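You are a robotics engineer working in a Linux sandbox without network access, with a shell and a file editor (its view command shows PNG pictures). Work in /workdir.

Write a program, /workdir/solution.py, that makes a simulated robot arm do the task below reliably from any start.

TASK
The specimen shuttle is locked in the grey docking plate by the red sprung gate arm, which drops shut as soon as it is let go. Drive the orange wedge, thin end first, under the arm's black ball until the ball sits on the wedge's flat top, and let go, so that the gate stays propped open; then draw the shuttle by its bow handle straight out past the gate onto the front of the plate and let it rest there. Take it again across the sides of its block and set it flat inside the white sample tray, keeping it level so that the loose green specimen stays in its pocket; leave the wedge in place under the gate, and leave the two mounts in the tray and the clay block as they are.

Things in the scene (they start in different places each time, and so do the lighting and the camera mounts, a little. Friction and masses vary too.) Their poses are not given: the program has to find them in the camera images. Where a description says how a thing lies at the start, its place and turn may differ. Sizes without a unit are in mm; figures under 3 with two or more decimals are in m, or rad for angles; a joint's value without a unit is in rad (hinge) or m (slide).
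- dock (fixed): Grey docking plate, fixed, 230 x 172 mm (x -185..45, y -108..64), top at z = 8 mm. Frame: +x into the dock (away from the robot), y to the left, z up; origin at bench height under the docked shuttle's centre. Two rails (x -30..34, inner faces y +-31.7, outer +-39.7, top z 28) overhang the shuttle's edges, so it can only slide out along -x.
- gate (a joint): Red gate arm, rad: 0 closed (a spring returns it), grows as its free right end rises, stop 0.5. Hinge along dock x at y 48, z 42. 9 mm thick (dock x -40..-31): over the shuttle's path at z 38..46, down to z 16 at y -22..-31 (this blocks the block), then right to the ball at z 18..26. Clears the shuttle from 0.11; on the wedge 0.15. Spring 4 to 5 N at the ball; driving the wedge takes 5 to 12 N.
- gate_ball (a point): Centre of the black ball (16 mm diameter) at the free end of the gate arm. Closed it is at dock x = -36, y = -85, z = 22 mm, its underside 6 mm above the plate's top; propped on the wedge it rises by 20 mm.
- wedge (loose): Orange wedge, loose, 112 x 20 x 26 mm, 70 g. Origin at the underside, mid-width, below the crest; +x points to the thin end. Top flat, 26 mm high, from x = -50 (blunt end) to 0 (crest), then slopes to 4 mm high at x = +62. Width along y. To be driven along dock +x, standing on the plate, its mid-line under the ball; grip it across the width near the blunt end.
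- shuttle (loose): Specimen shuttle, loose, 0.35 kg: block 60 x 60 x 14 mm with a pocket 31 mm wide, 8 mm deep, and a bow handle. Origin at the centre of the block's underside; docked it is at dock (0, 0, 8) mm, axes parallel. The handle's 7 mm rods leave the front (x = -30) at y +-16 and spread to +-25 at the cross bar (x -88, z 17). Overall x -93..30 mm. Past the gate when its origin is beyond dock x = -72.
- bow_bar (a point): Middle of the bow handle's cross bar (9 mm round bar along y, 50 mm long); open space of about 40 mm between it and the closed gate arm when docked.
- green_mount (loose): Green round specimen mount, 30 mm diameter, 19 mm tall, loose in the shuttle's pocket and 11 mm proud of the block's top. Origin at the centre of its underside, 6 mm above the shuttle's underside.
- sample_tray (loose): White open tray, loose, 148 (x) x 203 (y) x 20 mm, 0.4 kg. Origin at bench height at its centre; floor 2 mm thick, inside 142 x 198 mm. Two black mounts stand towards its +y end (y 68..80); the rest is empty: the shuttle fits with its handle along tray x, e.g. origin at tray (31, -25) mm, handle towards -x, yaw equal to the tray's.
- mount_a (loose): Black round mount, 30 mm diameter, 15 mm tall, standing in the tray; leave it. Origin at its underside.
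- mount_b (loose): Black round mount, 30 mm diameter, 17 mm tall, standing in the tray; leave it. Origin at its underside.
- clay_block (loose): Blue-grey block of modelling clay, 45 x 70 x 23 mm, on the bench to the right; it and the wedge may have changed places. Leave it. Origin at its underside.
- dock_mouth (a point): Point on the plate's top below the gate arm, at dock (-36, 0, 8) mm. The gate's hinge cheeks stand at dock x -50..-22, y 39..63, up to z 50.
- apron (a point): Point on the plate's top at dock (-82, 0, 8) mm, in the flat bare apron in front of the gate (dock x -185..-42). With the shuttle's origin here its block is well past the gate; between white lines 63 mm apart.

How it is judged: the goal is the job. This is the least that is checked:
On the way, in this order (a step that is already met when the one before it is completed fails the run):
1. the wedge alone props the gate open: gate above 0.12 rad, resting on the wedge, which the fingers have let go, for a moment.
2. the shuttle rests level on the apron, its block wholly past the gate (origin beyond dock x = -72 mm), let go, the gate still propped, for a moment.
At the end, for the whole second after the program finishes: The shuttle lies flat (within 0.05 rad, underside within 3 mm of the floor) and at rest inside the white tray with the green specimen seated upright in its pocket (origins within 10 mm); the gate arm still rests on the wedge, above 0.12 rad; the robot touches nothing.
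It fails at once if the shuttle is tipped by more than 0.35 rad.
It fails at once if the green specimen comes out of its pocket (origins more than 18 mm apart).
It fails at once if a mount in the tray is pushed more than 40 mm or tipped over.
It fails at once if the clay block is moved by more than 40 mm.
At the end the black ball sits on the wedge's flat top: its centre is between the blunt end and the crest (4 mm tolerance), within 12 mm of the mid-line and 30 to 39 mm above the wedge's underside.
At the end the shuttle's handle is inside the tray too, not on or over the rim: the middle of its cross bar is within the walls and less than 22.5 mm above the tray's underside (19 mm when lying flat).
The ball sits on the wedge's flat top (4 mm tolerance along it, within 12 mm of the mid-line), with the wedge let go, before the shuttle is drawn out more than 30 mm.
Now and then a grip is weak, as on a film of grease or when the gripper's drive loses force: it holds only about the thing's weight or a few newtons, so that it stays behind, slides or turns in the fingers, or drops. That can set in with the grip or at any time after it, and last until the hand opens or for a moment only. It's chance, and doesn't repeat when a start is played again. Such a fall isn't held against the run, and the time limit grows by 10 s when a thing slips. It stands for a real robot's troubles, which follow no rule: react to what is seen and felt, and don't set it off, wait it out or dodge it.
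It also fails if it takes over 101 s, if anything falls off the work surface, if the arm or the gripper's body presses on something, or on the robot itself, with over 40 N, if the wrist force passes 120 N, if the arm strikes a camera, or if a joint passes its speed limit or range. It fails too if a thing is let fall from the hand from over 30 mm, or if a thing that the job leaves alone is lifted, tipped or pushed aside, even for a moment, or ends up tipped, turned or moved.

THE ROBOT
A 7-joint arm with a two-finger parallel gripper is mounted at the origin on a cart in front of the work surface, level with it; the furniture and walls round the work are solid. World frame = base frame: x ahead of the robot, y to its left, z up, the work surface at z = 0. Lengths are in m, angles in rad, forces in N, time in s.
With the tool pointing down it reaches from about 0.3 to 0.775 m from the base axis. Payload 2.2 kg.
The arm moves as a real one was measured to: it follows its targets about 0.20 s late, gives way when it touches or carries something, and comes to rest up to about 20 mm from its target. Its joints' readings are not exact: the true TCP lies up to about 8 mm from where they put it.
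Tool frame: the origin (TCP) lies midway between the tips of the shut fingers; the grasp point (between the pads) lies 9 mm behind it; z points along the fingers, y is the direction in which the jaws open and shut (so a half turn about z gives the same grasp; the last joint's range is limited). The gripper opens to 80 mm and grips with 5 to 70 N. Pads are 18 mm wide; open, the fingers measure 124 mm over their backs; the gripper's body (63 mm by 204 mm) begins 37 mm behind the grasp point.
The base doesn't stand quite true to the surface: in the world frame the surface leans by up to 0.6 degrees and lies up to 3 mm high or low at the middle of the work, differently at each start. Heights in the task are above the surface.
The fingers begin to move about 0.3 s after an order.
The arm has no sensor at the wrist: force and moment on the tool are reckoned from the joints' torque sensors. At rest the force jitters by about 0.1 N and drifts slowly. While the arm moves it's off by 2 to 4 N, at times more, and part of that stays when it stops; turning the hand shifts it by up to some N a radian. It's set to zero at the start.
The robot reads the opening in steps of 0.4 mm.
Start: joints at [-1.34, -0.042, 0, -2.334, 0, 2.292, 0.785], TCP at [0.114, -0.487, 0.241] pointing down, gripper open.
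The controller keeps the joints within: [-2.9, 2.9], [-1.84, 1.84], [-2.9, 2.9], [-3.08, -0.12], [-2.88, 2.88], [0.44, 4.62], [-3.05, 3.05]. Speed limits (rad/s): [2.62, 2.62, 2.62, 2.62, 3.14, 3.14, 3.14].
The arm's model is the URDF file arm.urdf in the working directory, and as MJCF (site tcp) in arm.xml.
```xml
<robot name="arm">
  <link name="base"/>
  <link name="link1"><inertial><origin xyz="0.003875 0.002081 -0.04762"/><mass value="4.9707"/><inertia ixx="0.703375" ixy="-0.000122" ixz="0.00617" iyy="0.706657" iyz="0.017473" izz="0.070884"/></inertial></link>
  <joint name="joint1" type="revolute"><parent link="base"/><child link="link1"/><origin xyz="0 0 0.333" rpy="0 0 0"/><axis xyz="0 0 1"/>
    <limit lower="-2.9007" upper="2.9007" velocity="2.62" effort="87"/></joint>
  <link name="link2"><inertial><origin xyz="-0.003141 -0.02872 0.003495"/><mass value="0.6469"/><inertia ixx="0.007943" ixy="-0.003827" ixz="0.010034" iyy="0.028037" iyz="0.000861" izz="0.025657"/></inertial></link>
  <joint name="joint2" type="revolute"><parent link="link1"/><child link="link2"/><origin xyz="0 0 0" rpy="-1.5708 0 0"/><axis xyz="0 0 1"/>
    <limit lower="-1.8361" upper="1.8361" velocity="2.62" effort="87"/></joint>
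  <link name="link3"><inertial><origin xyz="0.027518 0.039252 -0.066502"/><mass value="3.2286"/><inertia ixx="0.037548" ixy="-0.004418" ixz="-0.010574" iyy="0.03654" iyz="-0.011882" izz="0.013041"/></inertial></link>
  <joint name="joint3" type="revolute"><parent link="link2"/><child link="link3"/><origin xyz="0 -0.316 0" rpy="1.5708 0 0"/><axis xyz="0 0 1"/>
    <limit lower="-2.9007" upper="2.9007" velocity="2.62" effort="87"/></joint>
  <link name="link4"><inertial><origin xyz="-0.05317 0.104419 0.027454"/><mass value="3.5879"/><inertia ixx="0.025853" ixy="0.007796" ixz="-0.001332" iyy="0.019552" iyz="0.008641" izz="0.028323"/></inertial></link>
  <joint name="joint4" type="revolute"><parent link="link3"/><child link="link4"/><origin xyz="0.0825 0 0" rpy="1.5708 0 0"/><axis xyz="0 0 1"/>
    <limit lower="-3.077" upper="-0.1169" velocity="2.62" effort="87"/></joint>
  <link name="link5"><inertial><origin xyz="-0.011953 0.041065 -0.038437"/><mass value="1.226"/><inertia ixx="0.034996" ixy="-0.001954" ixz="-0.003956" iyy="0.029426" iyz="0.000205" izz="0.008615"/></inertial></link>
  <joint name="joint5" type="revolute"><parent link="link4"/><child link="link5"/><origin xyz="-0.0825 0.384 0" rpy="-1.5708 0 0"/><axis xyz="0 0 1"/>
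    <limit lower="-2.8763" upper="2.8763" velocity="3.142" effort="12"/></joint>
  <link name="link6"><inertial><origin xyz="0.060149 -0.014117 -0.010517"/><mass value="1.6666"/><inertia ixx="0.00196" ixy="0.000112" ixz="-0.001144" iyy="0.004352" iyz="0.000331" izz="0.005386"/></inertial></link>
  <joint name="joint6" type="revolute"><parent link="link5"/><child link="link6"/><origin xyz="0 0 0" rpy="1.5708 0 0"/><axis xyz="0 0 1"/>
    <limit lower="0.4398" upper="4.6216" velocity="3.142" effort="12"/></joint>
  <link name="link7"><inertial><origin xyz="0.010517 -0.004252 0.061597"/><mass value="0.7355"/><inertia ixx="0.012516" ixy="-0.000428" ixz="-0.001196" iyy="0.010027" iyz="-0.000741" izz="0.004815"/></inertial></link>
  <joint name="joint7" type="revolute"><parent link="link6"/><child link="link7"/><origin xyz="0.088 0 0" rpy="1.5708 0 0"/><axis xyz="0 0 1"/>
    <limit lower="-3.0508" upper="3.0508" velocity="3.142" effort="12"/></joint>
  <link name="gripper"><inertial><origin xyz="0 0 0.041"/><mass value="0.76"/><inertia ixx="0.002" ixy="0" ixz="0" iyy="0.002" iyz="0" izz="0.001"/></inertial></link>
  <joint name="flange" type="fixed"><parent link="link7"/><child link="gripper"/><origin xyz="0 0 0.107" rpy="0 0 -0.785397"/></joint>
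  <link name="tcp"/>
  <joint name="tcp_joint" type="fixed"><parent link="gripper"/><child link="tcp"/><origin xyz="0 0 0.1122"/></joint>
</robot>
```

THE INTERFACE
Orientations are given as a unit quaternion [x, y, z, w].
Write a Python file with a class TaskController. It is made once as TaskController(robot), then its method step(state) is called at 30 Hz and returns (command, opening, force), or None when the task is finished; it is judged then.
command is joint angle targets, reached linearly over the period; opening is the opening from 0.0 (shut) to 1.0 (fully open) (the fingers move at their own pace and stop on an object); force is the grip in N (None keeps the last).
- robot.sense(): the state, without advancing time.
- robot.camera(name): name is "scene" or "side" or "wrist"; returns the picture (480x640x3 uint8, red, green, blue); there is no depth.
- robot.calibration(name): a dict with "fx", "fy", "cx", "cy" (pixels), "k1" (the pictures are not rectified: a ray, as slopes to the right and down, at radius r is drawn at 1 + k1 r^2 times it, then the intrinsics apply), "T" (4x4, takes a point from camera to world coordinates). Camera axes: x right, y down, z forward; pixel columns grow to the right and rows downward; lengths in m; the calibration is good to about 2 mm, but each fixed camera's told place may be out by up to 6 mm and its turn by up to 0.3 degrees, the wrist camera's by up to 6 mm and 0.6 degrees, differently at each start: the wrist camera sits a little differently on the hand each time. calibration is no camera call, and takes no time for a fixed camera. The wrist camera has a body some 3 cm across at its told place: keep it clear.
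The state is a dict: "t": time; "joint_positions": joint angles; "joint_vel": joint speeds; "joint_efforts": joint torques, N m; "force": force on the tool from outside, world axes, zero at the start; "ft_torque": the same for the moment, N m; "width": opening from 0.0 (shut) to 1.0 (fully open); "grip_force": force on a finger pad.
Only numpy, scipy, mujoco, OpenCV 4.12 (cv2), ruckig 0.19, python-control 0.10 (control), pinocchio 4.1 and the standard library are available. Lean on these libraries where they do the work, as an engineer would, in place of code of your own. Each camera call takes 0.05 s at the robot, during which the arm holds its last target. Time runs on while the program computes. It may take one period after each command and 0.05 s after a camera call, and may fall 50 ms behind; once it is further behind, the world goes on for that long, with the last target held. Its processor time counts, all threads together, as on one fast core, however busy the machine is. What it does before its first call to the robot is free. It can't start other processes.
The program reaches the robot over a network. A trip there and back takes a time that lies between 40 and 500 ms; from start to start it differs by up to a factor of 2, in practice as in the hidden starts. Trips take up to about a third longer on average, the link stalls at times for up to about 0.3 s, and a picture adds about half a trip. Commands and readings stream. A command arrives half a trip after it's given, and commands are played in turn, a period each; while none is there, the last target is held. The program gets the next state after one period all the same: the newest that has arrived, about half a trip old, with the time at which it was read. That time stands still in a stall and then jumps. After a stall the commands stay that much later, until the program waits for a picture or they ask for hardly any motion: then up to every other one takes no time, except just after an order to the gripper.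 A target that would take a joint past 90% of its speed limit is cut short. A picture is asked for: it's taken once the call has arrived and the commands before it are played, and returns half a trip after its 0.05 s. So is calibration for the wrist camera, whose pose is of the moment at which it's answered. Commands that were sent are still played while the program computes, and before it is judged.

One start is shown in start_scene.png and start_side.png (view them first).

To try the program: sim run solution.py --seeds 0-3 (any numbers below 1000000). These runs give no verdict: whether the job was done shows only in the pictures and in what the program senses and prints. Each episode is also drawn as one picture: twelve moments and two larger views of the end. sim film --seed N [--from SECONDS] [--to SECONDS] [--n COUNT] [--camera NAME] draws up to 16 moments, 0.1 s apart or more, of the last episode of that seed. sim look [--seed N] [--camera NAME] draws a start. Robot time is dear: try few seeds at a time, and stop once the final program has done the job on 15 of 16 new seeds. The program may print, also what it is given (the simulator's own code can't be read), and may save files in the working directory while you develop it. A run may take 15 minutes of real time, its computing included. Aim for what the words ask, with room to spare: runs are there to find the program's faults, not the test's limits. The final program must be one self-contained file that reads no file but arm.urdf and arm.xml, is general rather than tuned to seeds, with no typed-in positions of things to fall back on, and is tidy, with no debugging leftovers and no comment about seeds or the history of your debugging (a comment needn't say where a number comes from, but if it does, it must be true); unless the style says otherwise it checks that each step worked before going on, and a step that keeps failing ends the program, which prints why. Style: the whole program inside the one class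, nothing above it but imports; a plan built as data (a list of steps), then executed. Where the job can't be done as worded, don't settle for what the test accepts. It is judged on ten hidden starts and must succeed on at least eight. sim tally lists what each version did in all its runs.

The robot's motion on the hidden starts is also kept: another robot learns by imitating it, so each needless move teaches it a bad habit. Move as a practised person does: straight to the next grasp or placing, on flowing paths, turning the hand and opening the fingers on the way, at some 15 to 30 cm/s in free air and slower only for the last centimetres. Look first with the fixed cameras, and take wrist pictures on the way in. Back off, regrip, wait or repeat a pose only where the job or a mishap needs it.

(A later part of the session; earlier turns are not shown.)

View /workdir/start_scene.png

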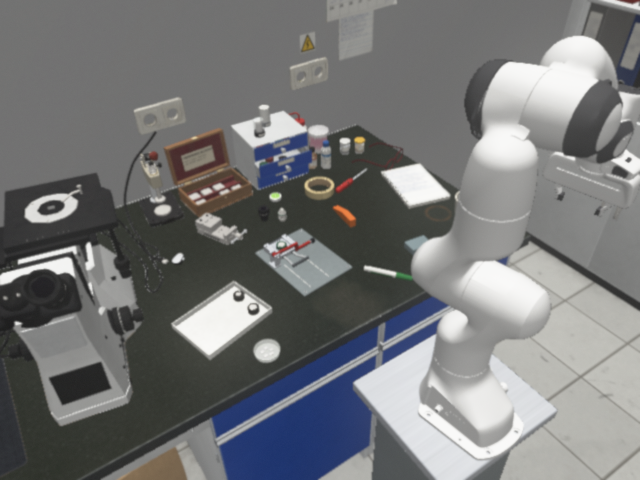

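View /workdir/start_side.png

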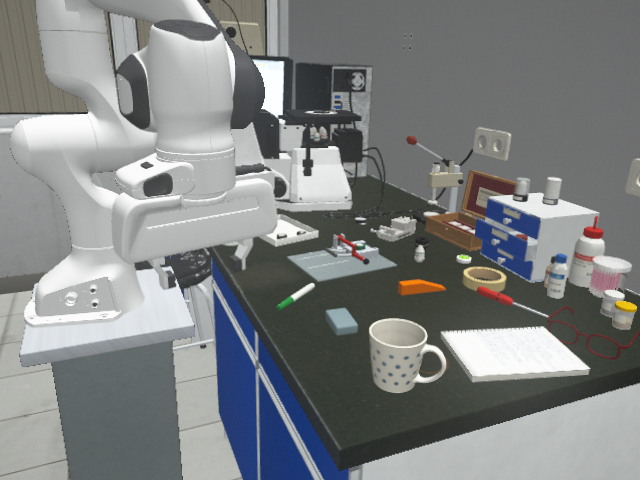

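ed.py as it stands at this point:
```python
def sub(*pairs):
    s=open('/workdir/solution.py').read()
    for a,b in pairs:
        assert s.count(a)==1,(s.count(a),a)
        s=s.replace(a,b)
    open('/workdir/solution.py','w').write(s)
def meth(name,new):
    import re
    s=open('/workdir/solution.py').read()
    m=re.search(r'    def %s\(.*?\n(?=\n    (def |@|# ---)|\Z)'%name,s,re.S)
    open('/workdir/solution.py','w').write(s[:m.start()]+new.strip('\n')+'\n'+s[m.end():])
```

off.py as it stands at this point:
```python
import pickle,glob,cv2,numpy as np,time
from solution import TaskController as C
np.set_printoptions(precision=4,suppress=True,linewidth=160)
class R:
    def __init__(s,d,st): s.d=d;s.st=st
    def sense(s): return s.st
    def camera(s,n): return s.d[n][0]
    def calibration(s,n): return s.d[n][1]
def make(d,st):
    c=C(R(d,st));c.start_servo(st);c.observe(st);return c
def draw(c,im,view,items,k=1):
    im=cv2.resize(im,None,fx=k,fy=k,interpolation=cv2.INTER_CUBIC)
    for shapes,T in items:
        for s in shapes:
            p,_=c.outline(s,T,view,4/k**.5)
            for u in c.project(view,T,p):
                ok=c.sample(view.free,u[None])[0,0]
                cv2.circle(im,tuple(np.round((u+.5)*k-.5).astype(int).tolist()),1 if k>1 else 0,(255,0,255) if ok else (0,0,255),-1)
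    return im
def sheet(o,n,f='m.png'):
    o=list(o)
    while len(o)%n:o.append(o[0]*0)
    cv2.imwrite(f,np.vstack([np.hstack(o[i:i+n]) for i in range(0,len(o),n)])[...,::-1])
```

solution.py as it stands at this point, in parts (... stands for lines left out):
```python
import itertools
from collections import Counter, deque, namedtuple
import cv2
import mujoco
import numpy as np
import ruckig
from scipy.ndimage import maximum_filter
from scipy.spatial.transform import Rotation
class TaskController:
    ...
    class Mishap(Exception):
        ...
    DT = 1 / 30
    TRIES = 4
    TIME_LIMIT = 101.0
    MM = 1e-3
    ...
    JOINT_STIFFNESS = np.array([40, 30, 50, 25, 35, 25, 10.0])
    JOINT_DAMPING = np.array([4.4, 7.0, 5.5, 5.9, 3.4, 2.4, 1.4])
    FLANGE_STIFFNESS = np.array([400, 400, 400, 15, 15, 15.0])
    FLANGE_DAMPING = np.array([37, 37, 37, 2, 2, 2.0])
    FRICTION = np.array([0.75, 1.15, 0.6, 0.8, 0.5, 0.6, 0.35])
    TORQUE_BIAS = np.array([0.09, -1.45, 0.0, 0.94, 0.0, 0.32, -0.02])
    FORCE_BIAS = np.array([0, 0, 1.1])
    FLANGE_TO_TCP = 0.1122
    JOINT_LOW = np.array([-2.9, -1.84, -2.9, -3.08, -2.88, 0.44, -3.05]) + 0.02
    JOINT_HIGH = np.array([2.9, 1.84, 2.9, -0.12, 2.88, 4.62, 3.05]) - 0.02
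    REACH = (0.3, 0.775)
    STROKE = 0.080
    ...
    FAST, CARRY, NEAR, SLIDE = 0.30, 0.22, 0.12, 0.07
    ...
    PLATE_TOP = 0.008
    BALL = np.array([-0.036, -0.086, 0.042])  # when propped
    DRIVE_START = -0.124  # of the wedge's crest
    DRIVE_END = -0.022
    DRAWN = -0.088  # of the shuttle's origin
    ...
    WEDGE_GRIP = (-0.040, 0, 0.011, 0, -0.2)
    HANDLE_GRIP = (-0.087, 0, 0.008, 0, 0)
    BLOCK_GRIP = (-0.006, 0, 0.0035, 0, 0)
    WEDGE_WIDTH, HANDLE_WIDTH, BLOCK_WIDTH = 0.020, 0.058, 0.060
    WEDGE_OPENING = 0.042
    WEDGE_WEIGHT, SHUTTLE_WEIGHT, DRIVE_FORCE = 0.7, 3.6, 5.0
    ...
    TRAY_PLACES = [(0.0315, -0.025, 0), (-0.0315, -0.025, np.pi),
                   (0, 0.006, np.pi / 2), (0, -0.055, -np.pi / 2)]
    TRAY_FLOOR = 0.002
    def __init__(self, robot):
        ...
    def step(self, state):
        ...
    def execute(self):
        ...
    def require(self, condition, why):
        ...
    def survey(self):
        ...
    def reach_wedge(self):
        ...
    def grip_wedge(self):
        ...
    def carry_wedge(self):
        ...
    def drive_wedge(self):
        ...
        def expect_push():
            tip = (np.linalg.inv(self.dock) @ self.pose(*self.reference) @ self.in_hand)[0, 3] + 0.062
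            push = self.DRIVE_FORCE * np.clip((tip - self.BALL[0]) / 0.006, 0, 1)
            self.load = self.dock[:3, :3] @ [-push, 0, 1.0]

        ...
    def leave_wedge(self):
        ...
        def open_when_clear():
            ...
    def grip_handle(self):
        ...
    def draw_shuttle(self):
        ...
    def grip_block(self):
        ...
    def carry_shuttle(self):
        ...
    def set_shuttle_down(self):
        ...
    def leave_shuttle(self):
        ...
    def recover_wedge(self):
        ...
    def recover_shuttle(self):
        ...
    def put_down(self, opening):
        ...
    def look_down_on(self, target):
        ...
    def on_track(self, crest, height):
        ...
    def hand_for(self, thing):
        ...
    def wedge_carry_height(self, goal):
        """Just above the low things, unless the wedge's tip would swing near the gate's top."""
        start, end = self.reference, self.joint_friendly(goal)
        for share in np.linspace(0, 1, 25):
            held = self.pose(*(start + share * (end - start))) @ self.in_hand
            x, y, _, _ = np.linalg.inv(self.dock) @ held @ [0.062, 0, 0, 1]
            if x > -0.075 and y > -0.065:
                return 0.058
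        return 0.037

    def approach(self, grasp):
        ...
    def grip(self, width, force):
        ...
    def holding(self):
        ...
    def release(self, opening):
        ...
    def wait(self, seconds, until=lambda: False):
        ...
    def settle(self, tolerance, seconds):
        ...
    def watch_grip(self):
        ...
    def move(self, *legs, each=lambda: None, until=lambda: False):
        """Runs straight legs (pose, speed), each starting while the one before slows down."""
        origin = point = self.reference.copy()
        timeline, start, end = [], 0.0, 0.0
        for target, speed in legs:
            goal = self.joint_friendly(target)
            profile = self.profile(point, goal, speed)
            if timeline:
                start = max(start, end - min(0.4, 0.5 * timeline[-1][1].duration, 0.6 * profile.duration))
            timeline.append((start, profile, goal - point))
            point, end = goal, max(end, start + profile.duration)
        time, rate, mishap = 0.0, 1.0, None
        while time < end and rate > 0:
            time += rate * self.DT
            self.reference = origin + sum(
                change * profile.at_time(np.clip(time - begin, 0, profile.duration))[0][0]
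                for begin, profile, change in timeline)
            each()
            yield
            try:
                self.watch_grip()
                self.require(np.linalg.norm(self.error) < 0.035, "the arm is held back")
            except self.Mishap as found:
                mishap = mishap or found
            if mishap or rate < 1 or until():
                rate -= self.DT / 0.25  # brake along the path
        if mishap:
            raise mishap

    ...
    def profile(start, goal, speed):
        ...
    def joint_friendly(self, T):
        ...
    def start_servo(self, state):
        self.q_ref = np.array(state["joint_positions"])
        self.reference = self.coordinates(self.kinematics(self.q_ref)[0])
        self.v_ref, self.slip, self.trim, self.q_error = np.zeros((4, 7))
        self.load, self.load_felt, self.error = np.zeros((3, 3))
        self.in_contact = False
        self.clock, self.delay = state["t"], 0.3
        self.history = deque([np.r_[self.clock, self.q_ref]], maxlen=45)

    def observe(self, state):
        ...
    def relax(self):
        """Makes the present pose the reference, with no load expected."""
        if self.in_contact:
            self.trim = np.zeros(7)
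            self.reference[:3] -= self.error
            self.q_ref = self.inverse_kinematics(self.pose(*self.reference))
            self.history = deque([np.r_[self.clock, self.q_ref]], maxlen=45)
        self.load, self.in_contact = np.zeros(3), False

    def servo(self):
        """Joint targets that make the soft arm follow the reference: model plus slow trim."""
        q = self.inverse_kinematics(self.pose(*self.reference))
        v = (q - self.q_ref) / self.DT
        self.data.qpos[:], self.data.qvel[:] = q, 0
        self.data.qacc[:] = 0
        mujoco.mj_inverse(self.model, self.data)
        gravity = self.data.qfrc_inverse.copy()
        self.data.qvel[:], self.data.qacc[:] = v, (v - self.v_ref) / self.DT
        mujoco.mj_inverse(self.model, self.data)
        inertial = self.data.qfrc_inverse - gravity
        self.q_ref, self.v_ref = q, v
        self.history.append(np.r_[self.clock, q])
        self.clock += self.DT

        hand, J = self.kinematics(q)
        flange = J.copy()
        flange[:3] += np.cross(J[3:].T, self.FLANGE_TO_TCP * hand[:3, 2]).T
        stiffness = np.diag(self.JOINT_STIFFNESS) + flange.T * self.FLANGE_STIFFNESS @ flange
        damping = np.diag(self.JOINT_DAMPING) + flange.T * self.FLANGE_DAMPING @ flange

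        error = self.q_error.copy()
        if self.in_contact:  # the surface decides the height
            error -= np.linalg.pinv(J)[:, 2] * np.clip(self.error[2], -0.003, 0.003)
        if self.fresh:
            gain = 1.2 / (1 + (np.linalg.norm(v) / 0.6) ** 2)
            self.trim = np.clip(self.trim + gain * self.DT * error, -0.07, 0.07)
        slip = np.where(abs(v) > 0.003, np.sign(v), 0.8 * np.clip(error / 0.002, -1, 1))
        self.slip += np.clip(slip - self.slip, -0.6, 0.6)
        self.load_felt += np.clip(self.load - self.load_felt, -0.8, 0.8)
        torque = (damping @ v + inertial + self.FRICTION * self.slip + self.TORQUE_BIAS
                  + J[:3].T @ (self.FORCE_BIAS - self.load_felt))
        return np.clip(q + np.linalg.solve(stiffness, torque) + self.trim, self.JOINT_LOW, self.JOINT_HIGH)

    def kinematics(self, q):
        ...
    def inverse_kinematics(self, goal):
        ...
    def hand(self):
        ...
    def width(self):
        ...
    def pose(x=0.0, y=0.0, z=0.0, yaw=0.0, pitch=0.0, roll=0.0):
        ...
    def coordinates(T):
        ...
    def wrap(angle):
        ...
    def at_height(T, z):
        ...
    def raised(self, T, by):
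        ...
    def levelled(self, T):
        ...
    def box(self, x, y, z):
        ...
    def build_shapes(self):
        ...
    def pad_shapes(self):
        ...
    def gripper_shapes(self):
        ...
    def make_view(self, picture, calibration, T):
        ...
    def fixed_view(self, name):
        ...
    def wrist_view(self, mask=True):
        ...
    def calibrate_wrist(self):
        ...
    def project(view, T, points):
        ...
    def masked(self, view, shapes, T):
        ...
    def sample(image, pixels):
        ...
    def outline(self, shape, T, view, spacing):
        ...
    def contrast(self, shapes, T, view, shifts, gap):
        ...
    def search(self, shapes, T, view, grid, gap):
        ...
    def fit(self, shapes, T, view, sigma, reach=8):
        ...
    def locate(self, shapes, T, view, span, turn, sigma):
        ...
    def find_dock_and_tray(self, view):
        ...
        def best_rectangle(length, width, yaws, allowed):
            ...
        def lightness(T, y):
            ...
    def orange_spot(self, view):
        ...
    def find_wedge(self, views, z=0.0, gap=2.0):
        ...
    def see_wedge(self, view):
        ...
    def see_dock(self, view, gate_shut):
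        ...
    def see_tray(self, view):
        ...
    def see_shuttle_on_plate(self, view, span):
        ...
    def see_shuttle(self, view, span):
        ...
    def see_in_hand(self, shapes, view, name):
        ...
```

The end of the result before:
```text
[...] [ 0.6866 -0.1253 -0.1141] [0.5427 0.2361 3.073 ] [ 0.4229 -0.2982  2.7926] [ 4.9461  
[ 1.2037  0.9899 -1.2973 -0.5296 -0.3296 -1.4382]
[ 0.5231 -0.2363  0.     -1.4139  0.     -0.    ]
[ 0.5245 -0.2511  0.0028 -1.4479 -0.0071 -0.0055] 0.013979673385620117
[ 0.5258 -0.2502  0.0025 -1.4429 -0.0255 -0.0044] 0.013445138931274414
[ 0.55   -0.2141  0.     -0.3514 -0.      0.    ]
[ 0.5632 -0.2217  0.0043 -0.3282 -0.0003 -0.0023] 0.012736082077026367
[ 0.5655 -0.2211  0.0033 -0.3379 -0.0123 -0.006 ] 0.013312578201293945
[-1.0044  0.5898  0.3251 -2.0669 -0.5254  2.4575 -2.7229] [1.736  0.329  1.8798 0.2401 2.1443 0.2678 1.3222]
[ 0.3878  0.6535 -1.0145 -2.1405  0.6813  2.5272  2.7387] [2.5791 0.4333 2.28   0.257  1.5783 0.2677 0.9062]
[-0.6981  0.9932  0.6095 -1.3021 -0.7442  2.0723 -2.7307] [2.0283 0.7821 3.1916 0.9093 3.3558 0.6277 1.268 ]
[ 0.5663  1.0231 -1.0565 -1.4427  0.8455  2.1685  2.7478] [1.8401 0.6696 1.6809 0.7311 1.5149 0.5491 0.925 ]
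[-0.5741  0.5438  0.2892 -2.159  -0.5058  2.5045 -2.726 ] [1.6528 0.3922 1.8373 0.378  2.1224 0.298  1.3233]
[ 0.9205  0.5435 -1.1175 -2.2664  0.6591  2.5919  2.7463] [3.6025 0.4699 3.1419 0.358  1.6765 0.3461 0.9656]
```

```bash
cd /workdir; python - <<'E'
from ed import *
meth('inverse_kinematics','''
    def inverse_kinematics(self, x, q, iterations=3):
        """Joint angles near q for a reference: the hand's six coordinates and the third joint."""
        goal = self.pose(*x[:6])
        for _ in range(iterations):
            T, J = self.kinematics(q)
            turn = Rotation.from_matrix(goal[:3, :3] @ T[:3, :3].T).as_rotvec()
            q = q + np.linalg.solve(np.vstack([J, np.eye(7)[2]]), np.r_[x[:3] - T[:3, 3], turn, x[6] - q[2]])
        return q
''')
meth('joint_friendly','''
    def reference_for(self, T):
        """The reference for a hand pose: the yaw wound, and the elbow swung if need be,
        so that the last joint stays off its stops."""
        x = np.r_[self.coordinates(T), 0.0]
        bearing = np.arctan2(x[1], x[0])
        middle = bearing + np.pi / 4 + 0.1
        if abs(self.wrap(x[3] - self.reference[3])) < 0.4:
            middle = self.reference[3]
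        x[3] = middle + self.wrap(x[3] - middle)
        upright = np.array([bearing, 0.4, 0, -2.1, 0, 2.5, bearing + np.pi / 4 - x[3]])
        q = self.inverse_kinematics(x, upright, 6)
        while abs(q[6]) > 2.94 and abs(x[6]) < 1.0:
            x[6] -= 0.05 * np.sign(q[6])
            q = self.inverse_kinematics(x, q)
        return x
''')
sub(("start, end = self.reference, self.joint_friendly(goal)","start, end = self.reference[:6], self.reference_for(goal)[:6]"),
("goal = self.joint_friendly(target)","goal = self.reference_for(target)"),
("self.reference = self.coordinates(self.kinematics(self.q_ref)[0])","self.reference = np.r_[self.coordinates(self.kinematics(self.q_ref)[0]), self.q_ref[2]]"),
("self.q_ref = self.inverse_kinematics(self.pose(*self.reference))","self.q_ref = self.inverse_kinematics(self.reference, self.q_ref)"),
("q = self.inverse_kinematics(self.pose(*self.reference))","q = self.inverse_kinematics(self.reference, self.q_ref)"),
("tip = (np.linalg.inv(self.dock) @ self.pose(*self.reference) @ self.in_hand)[0, 3] + 0.062","held = self.pose(*self.reference[:6]) @ self.in_hand\n            tip = (np.linalg.inv(self.dock) @ held)[0, 3] + 0.062"))
E
cat > t4.py <<'E'
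from off import *
d=pickle.load(open(sorted(glob.glob('data/f*'))[0],'rb'));c=make(d,d['st'])
for x,y in((.42,-.35),(.70,-.2),(.5,-.15),(.36,-.3)):
  for u in(-3.14,-3,-2.9,2.9,3,3.14):
    g=c.reference_for(c.pose(x,y,.02,np.arctan2(y,x)+np.pi/4+.1+u,-.2));q=c.q_ref;p=c.profile(c.reference,g,.3);Q=[]
    for t in np.arange(0,p.duration+.03,1/30):
        q=c.inverse_kinematics(c.reference+(g-c.reference)*p.at_time(min(t,p.duration))[0][0],q);Q.append(q)
    print(q,np.abs(np.diff(Q,axis=0)).max(0).round(3)*30,round(p.duration,2))
E
python t4.py
cat > mkdev.py <<'E'
s=open('solution.py').read()
s+='''

import pickle,time
Base=TaskController
class Spy:
    def __init__(s,r): s.r=r;s.pics=[];s.cal={}
    def sense(s): return s.r.sense()
    def calibration(s,n): s.cal[n]=s.r.calibration(n);return s.cal[n]
    def camera(s,n):
        im=s.r.camera(n);s.pics.append((n,im,s.r.sense(),[]));return im
class TaskController(Base):
    def __init__(s,r):
        super().__init__(Spy(r));s.log=[];s.name=''
        def named(n,f):
            def g():
                s.name=n;s.marks.append((n,round(s.clock,1)));yield from f()
            return g if f else None
        s.marks=[];s.plan=[p._replace(action=named(p.name,p.action),recover=named('recover',p.recover)) for p in s.plan]
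        INJECT(s)
    def fit(s,shapes,T,view,sigma,reach=8):
        r=super().fit(shapes,T,view,sigma,reach);s.robot.pics[-1][3].append((s.name,[tuple(x) for x in shapes],T,r,view.T));return r
    def step(s,st):
        try: o=super().step(st)
        except Exception:
            import traceback;print(traceback.format_exc());o=None
        if o is None:
            f=f'data/r{time.time():.3f}.pkl';print(f,s.marks)
            pickle.dump((s.log,s.robot.pics,s.robot.cal,s.mount),open(f,'wb'))
        else: s.log.append(dict(st=st,qc=o[0],op=o[1],ref=s.reference.copy(),qr=s.q_ref,err=s.error,trim=s.trim,name=s.name,clock=s.clock,load=s.load_felt.copy(),delay=s.delay))
        return o
def INJECT(s): pass
'''
import sys
if len(sys.argv)>1: s+=open(sys.argv[1]).read()
open('dev.py','w').write(s)
E
cat > show.py <<'E'
from off import *
import sys,matplotlib; matplotlib.use('Agg'); import matplotlib.pyplot as plt
a=sys.argv[1];f=sorted(glob.glob('data/r*'))[int(a)] if len(a)<5 else a
log,pics,cal,mount=pickle.load(open(f,'rb'));c=C(None);print(f,log[-1]['delay'])
o=[]
for n,im,st,fits in pics:
    if n!='wrist' or not fits: continue
    for name,sh,T,(P,m),VT in fits:
        v=c.make_view(im,cal[n],VT);print(round(st['t'],1),name,len(sh),sh[0][1],c.coordinates(P)*1e3,round(m,2))
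    for name,sh,T,(P,m),VT in fits:
        v=c.make_view(im,cal[n],VT)
        for s in sh:
            for u in c.project(v,P,c.outline(c.Shape(*s),P,v,7)[0]): im=cv2.circle(im.copy(),tuple(np.round(u).astype(int).tolist()),1,(255,0,255),-1)
    o.append(im)
sheet(o[1:],3)
t=np.array([l['st']['t'] for l in log]);G=lambda k:np.array([l[k] for l in log]);S=lambda k:np.array([l['st'][k] for l in log])
P=np.array([c.coordinates(c.kinematics(q)[0]) for q in S('joint_positions')])
fig,a=plt.subplots(7,1,figsize=(18,15),sharex=True)
a[0].plot(t,G('err')*1e3);a[0].set_ylim(-12,12);a[1].plot(t,P[:,2]*1e3,t,G('ref')[:,2]*1e3);a[1].set_ylim(0,110);a[2].plot(t,G('trim'));a[3].plot(t,S('force'));a[4].plot(t,S('width')*80,t,G('op')*80,t,S('grip_force'))
a[5].plot(t[1:],np.linalg.norm(np.diff(P[:,:3],axis=0),axis=1)/np.maximum(np.diff(t),.02));a[6].plot(t,(G('ref')[:,3:6]-P[:,3:]+np.pi)%(2*np.pi)-np.pi);a[6].set_ylim(-.05,.05)
for x in a:x.grid()
for i in range(1,len(t)):
    if log[i]['name']!=log[i-1]['name']:
        for x in a:x.axvline(t[i],c='k',lw=.5)
        a[1].text(t[i],100-8*(i%3),log[i]['name'])
plt.tight_layout();plt.savefig('d.png',dpi=90)
E
python mkdev.py; sim run dev.py --seeds 0 && python show.py -1
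```

```text
[-0.14    0.6565 -0.5    -2.0906  0.2751  2.5181  2.9272] [0.9  0.69 0.36 0.54 0.72 0.54 1.86] 2.19
[-0.2947  0.6064 -0.35   -2.1148  0.0679  2.5702  2.9373] [0.81 0.66 0.27 0.54 0.45 0.57 1.92] 2.11
[-0.4009  0.5832 -0.25   -2.1282 -0.0704  2.5956  2.939 ] [0.72 0.63 0.18 0.54 0.33 0.57 1.89] 2.09
[-0.6723  0.5852  0.     -2.0679 -0.1896  2.481  -2.8177] [0.3  0.36 0.   0.3  0.42 0.33 1.8 ] 3.15
[-0.6702  0.5818  0.     -2.0768 -0.2192  2.4957 -2.8894] [0.3  0.36 0.   0.3  0.45 0.33 1.77] 3.21
[-0.7719  0.5806  0.1    -2.0858 -0.3536  2.5036 -2.9281] [0.24 0.33 0.03 0.27 0.54 0.3  1.77] 3.3
[ 0.0795  1.1288 -0.5    -1.1696  0.3501  2.0675  2.9399] [0.81 0.87 0.21 1.29 0.42 0.69 1.2 ] 2.92
[-0.0704  1.0543 -0.25   -1.2162  0.0637  2.139   2.9324] [0.72 0.81 0.12 1.23 0.24 0.6  1.17] 2.92
[-0.1697  1.0263 -0.1    -1.243  -0.1091  2.1685  2.9184] [0.63 0.78 0.03 1.2  0.21 0.57 1.14] 2.92
[-0.2506  1.0807  0.     -1.119  -0.1286  2.0325 -2.9053] [0.54 0.75 0.   1.14 0.36 0.45 1.71] 3.15
[-0.3435  1.0776  0.15   -1.1364 -0.2972  2.0381 -2.9264] [0.48 0.72 0.06 1.08 0.45 0.45 1.68] 3.21
[-0.5282  1.1175  0.45   -1.1509 -0.6215  2.0008 -2.9257] [0.39 0.72 0.18 1.02 0.63 0.48 1.62] 3.3
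[ 0.2782  0.6067 -0.5    -2.1833  0.2586  2.5663  2.9385] [0.96 0.69 0.27 0.63 0.81 0.51 1.56] 2.52
[ 0.1725  0.5705 -0.4    -2.2053  0.1061  2.6135  2.914 ] [0.87 0.63 0.21 0.6  0.63 0.51 1.5 ] 2.5
[ 0.0623  0.5446 -0.3    -2.2191 -0.0385  2.6413  2.9219] [0.81 0.6  0.15 0.57 0.45 0.51 1.47] 2.49
[-0.2704  0.5378  0.     -2.1607 -0.202   2.5256 -2.8039] [0.48 0.42 0.   0.42 0.48 0.36 1.8 ] 3.15
[-0.2686  0.5348  0.     -2.169  -0.2338  2.5398 -2.8733] [0.48 0.42 0.   0.39 0.48 0.36 1.77] 3.21
[-0.3204  0.5314  0.05   -2.1795 -0.3248  2.5552 -2.9391] [0.45 0.39 0.03 0.36 0.54 0.33 1.77] 3.3
[-0.0399  0.5219 -0.55   -2.3696  0.2808  2.6581  2.9268] [1.02 0.63 0.39 0.39 0.93 0.6  1.95] 2.19
[-0.1553  0.4845 -0.45   -2.3911  0.1121  2.7061  2.918 ] [0.96 0.63 0.33 0.42 0.69 0.63 2.01] 2.1
[-0.2147  0.4684 -0.4    -2.4041  0.0175  2.7339  2.8935] [0.96 0.63 0.33 0.42 0.57 0.66 2.04] 2.04
[-0.678   0.4425  0.     -2.3488 -0.2348  2.6167 -2.7696] [0.33 0.3  0.   0.27 0.51 0.36 1.83] 3.15
[-0.6771  0.4402  0.     -2.3558 -0.2727  2.6297 -2.8333] [0.33 0.3  0.   0.24 0.54 0.33 1.8 ] 3.21
[-0.6771  0.4367 -0.     -2.3667 -0.3268  2.6505 -2.922 ] [0.3  0.27 0.   0.24 0.54 0.33 1.8 ] 3.3
seed 0: ran (29.2 s, 0.46 s of it while the program computed)
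  peaks (forces smoothed over 0.04 s; joint_speed as a share of its limit): {'wrist_N': 10.48, 'joint_speed': 0.25}
  printed:
    21.6 s, carry shuttle: the shuttle has shifted in the fingers
    25.9 s, carry shuttle: the shuttle is not seen from the wrist
    26.7 s, carry shuttle: the shuttle is not seen from the wrist
    27.7 s, carry shuttle: the shuttle is not seen from the wrist
    Giving up: 'carry shuttle' failed 4 times.
    data/r1799221142.881.pkl [('survey', 0.0), ('reach wedge', 1.5), ('grip wedge', 4.3), ('carry wedge', 6.2), ('drive wedge', 8.1), ('leave wedge', 10.4), ('grip handle', 12.9), ('draw shuttle', 14.7), ('grip block', 17.2), ('carry shuttle', 19.0), ('recover', 21.6), ('recover', 25.9), ('recover', 26.7)]
seed 0 drawn, picture: /workdir/pics/film_15_0.png
1 run
data/r1799221142.881.pkl 0.35500000000000004
1.2 survey 4 light [  110.1842  -482.5108   241.3424 -1335.5705     7.6343     5.199 ] 0.82
1.2 survey 1 light [ 612.8299  201.1331    6.3109 2779.5867    0.0002   -0.0001] 1.0
1.2 survey 1 light [ 660.3525  -64.8329    6.3109 -125.0418    0.0001    0.0002] 0.96
1.2 survey 1 orange [ 550.0342 -214.1148    0.0005 -350.716    -0.        0.    ] 1.0
1.2 survey 1 orange [ 558.2023 -217.1316    0.0004 -337.5305   -0.       -0.    ] 1.0
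4.3 reach wedge 1 orange [ 565.1622 -216.5433    6.3109 -326.7164   -9.0675    2.4698] 0.99
8.1 carry wedge 1 orange [ 523.3702 -134.6749   21.3751 -124.3719   29.7346    2.6253] 0.71
8.1 carry wedge 4 light [ 670.1252  -62.1005    6.0859 -106.8328   -5.1013    0.2837] 1.0
12.9 leave wedge 4 light [ 668.8951  -65.3386    5.8715 -115.1328   -9.7125   -5.0141] 0.75
12.9 leave wedge 1 orange [ 643.0104 -148.8074    9.9296 -118.4505  -14.5242   -3.6942] 0.79
12.9 leave wedge 2 green [ 668.939   -65.1739   13.4582 -118.382    -9.1074   -4.6072] 0.71
17.2 draw shuttle 3 green [567.2624 -52.8942  13.9523 -99.1925  -9.758   -4.4555] 0.34
21.6 carry shuttle 3 green [ 648.1869  210.43     39.8788 -362.0969    4.6268   -0.6989] 0.03
25.9 recover 3 green [ 674.1397  223.5687   16.0054 -362.7459  -66.0453  -24.4229] 0.35
26.7 recover 3 green [ 663.5715  194.9286   15.9486 -362.9164  -66.5259  -11.8928] 0.35
27.7 recover 3 green [ 664.6844  193.9319   22.1765 -443.399  -111.0814   91.3659] 0.24
```

View /workdir/m.png

View /workdir/d.png

View /workdir/pics/film_15_0.png

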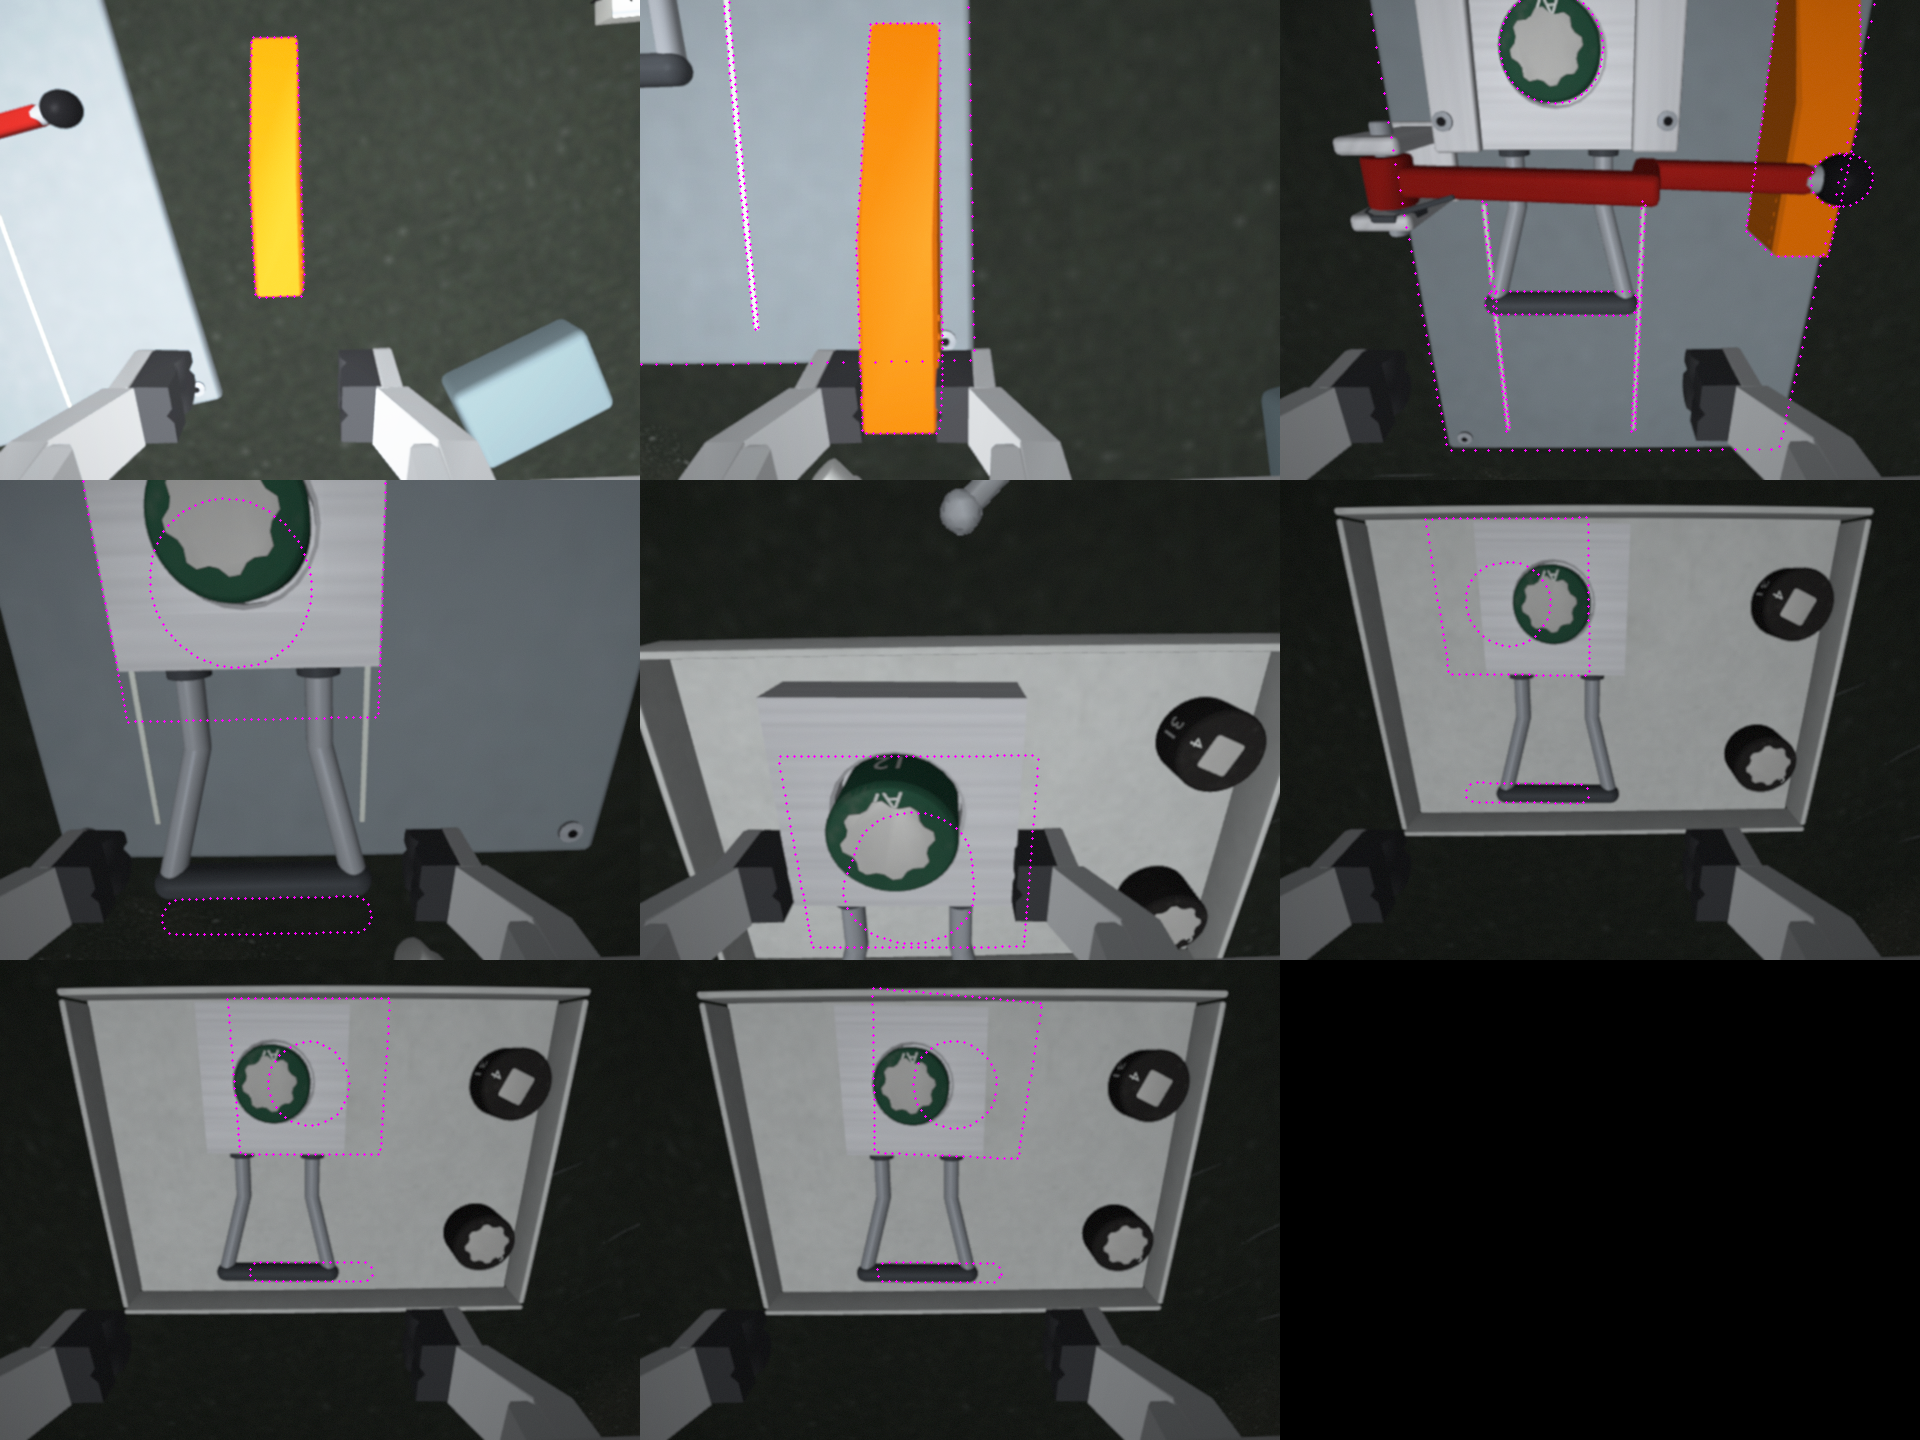

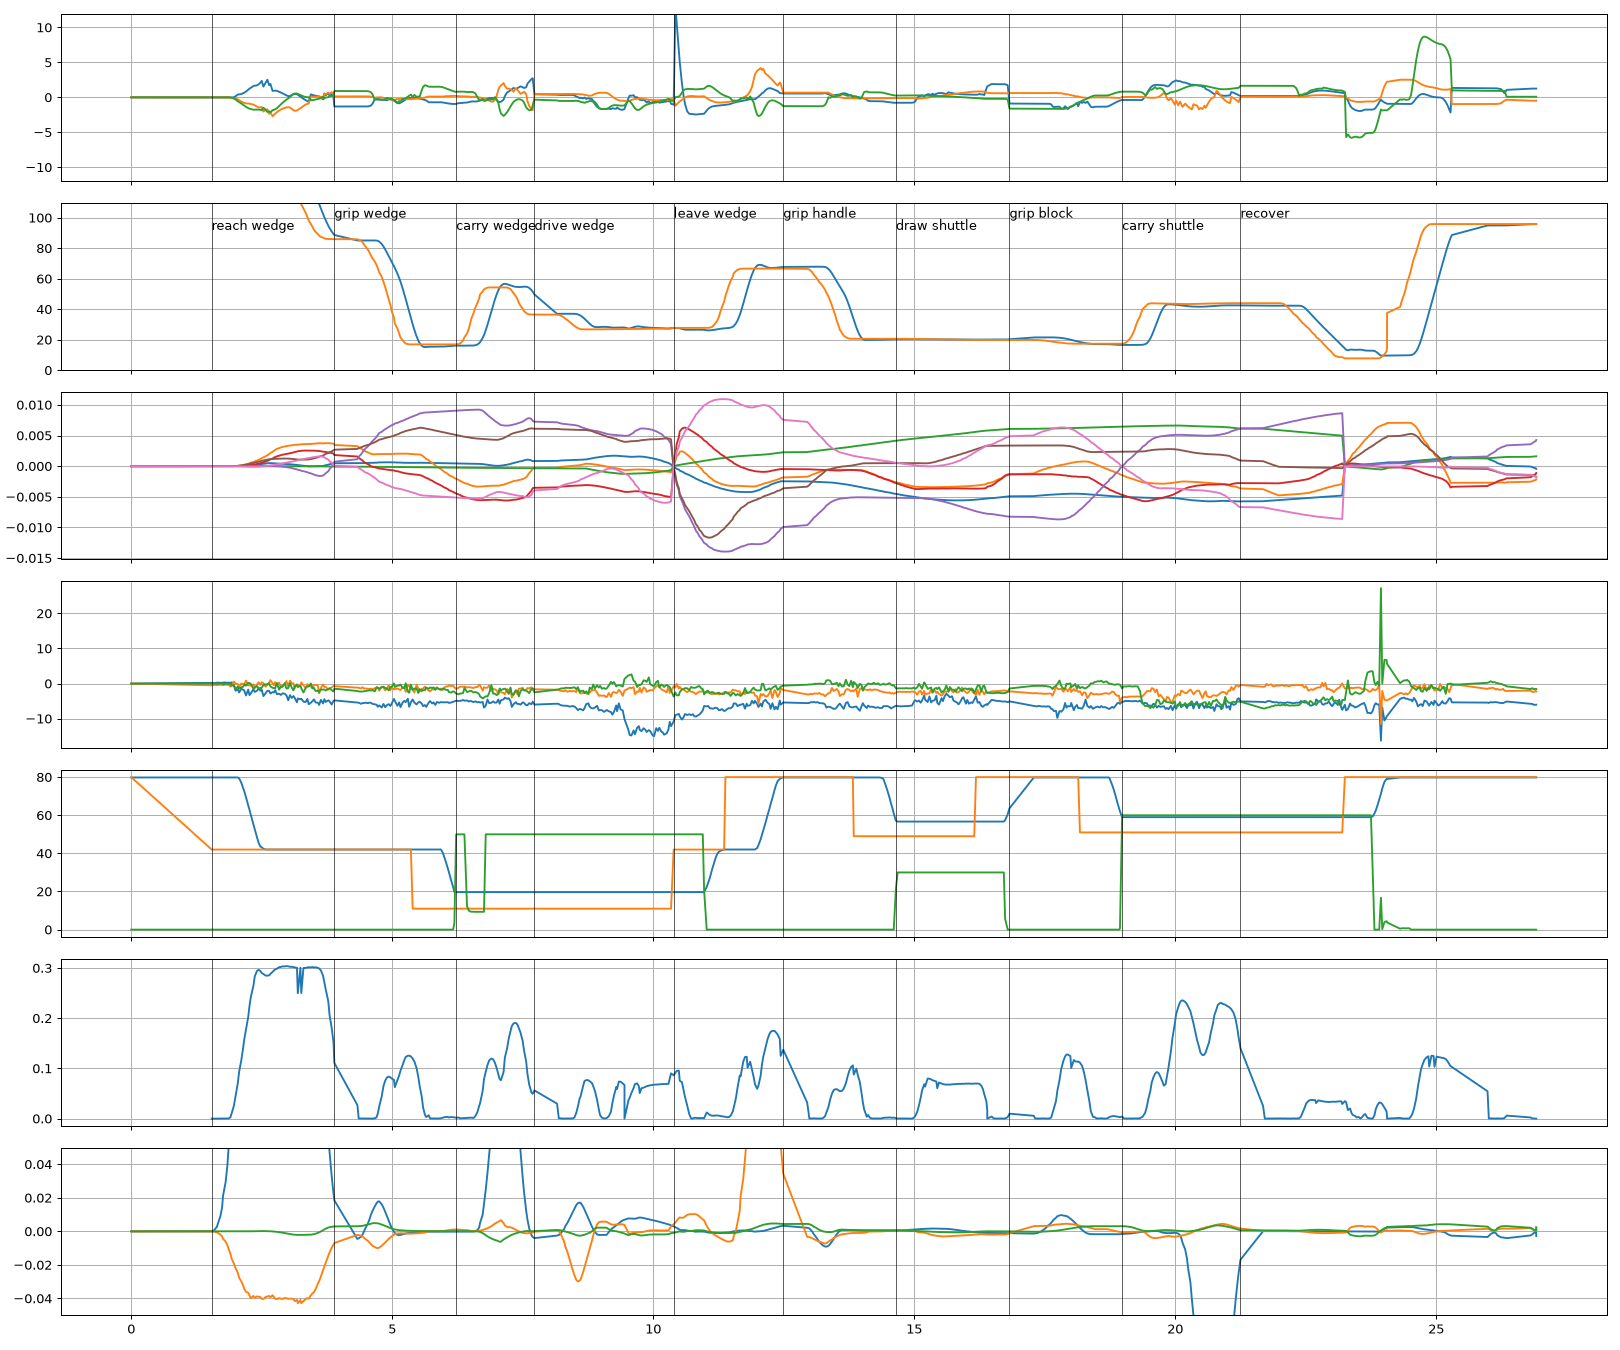

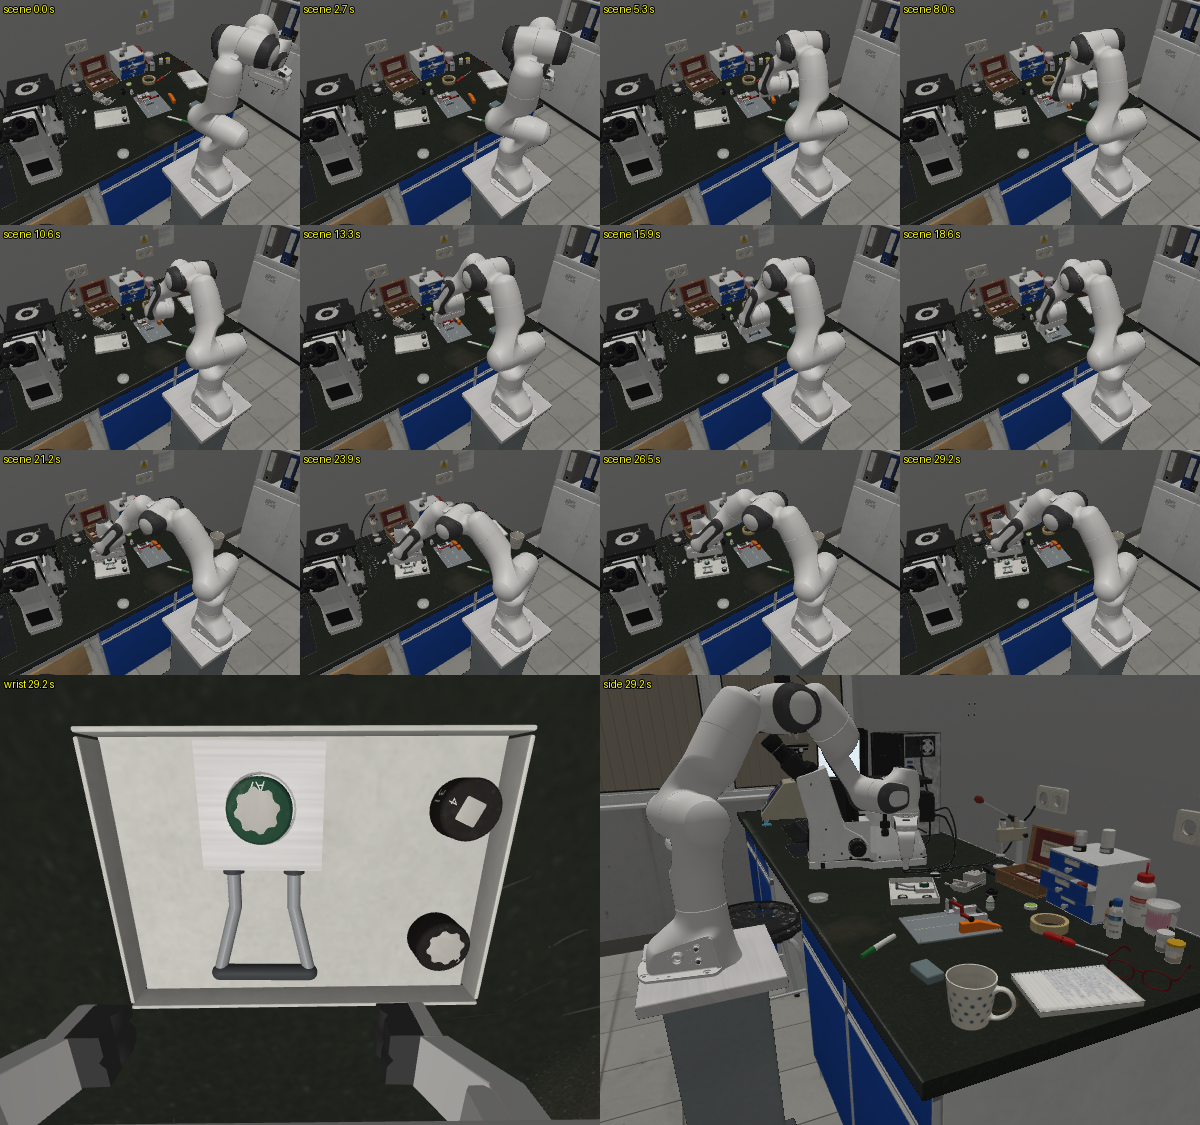

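```bash
cd /workdir; cat > t5.py <<'E'
from off import *
log,pics,cal,mount=pickle.load(open(sorted(glob.glob('data/r*'))[0],'rb'));c=C(None)
o=[]
for n,im,st,fits in pics[5:9]:
    v=c.make_view(im,cal[n],fits[0][4]);o+=[cv2.cvtColor((v.channels[k]*g).clip(0,255).astype(np.uint8),cv2.COLOR_GRAY2RGB) for k,g in(('green',400),)]
    for s in c.shuttle_shapes:
        T=fits[-1][3][0];p,nn=c.outline(s,T,v,10);u=c.project(v,T,p);print(np.mean(((u-u.mean(0))*nn).sum(1)>0),len(u),end=' | ')
    print()
sheet(o,2)
E
python t5.py
```

View /workdir/m.png

```text
1.0 34 | 1.0 33 | 1.0 80 | 
1.0 52 | 1.0 46 | 1.0 116 | 
1.0 42 | 1.0 40 | 1.0 86 | 
1.0 27 | 1.0 27 | 1.0 62 |
```

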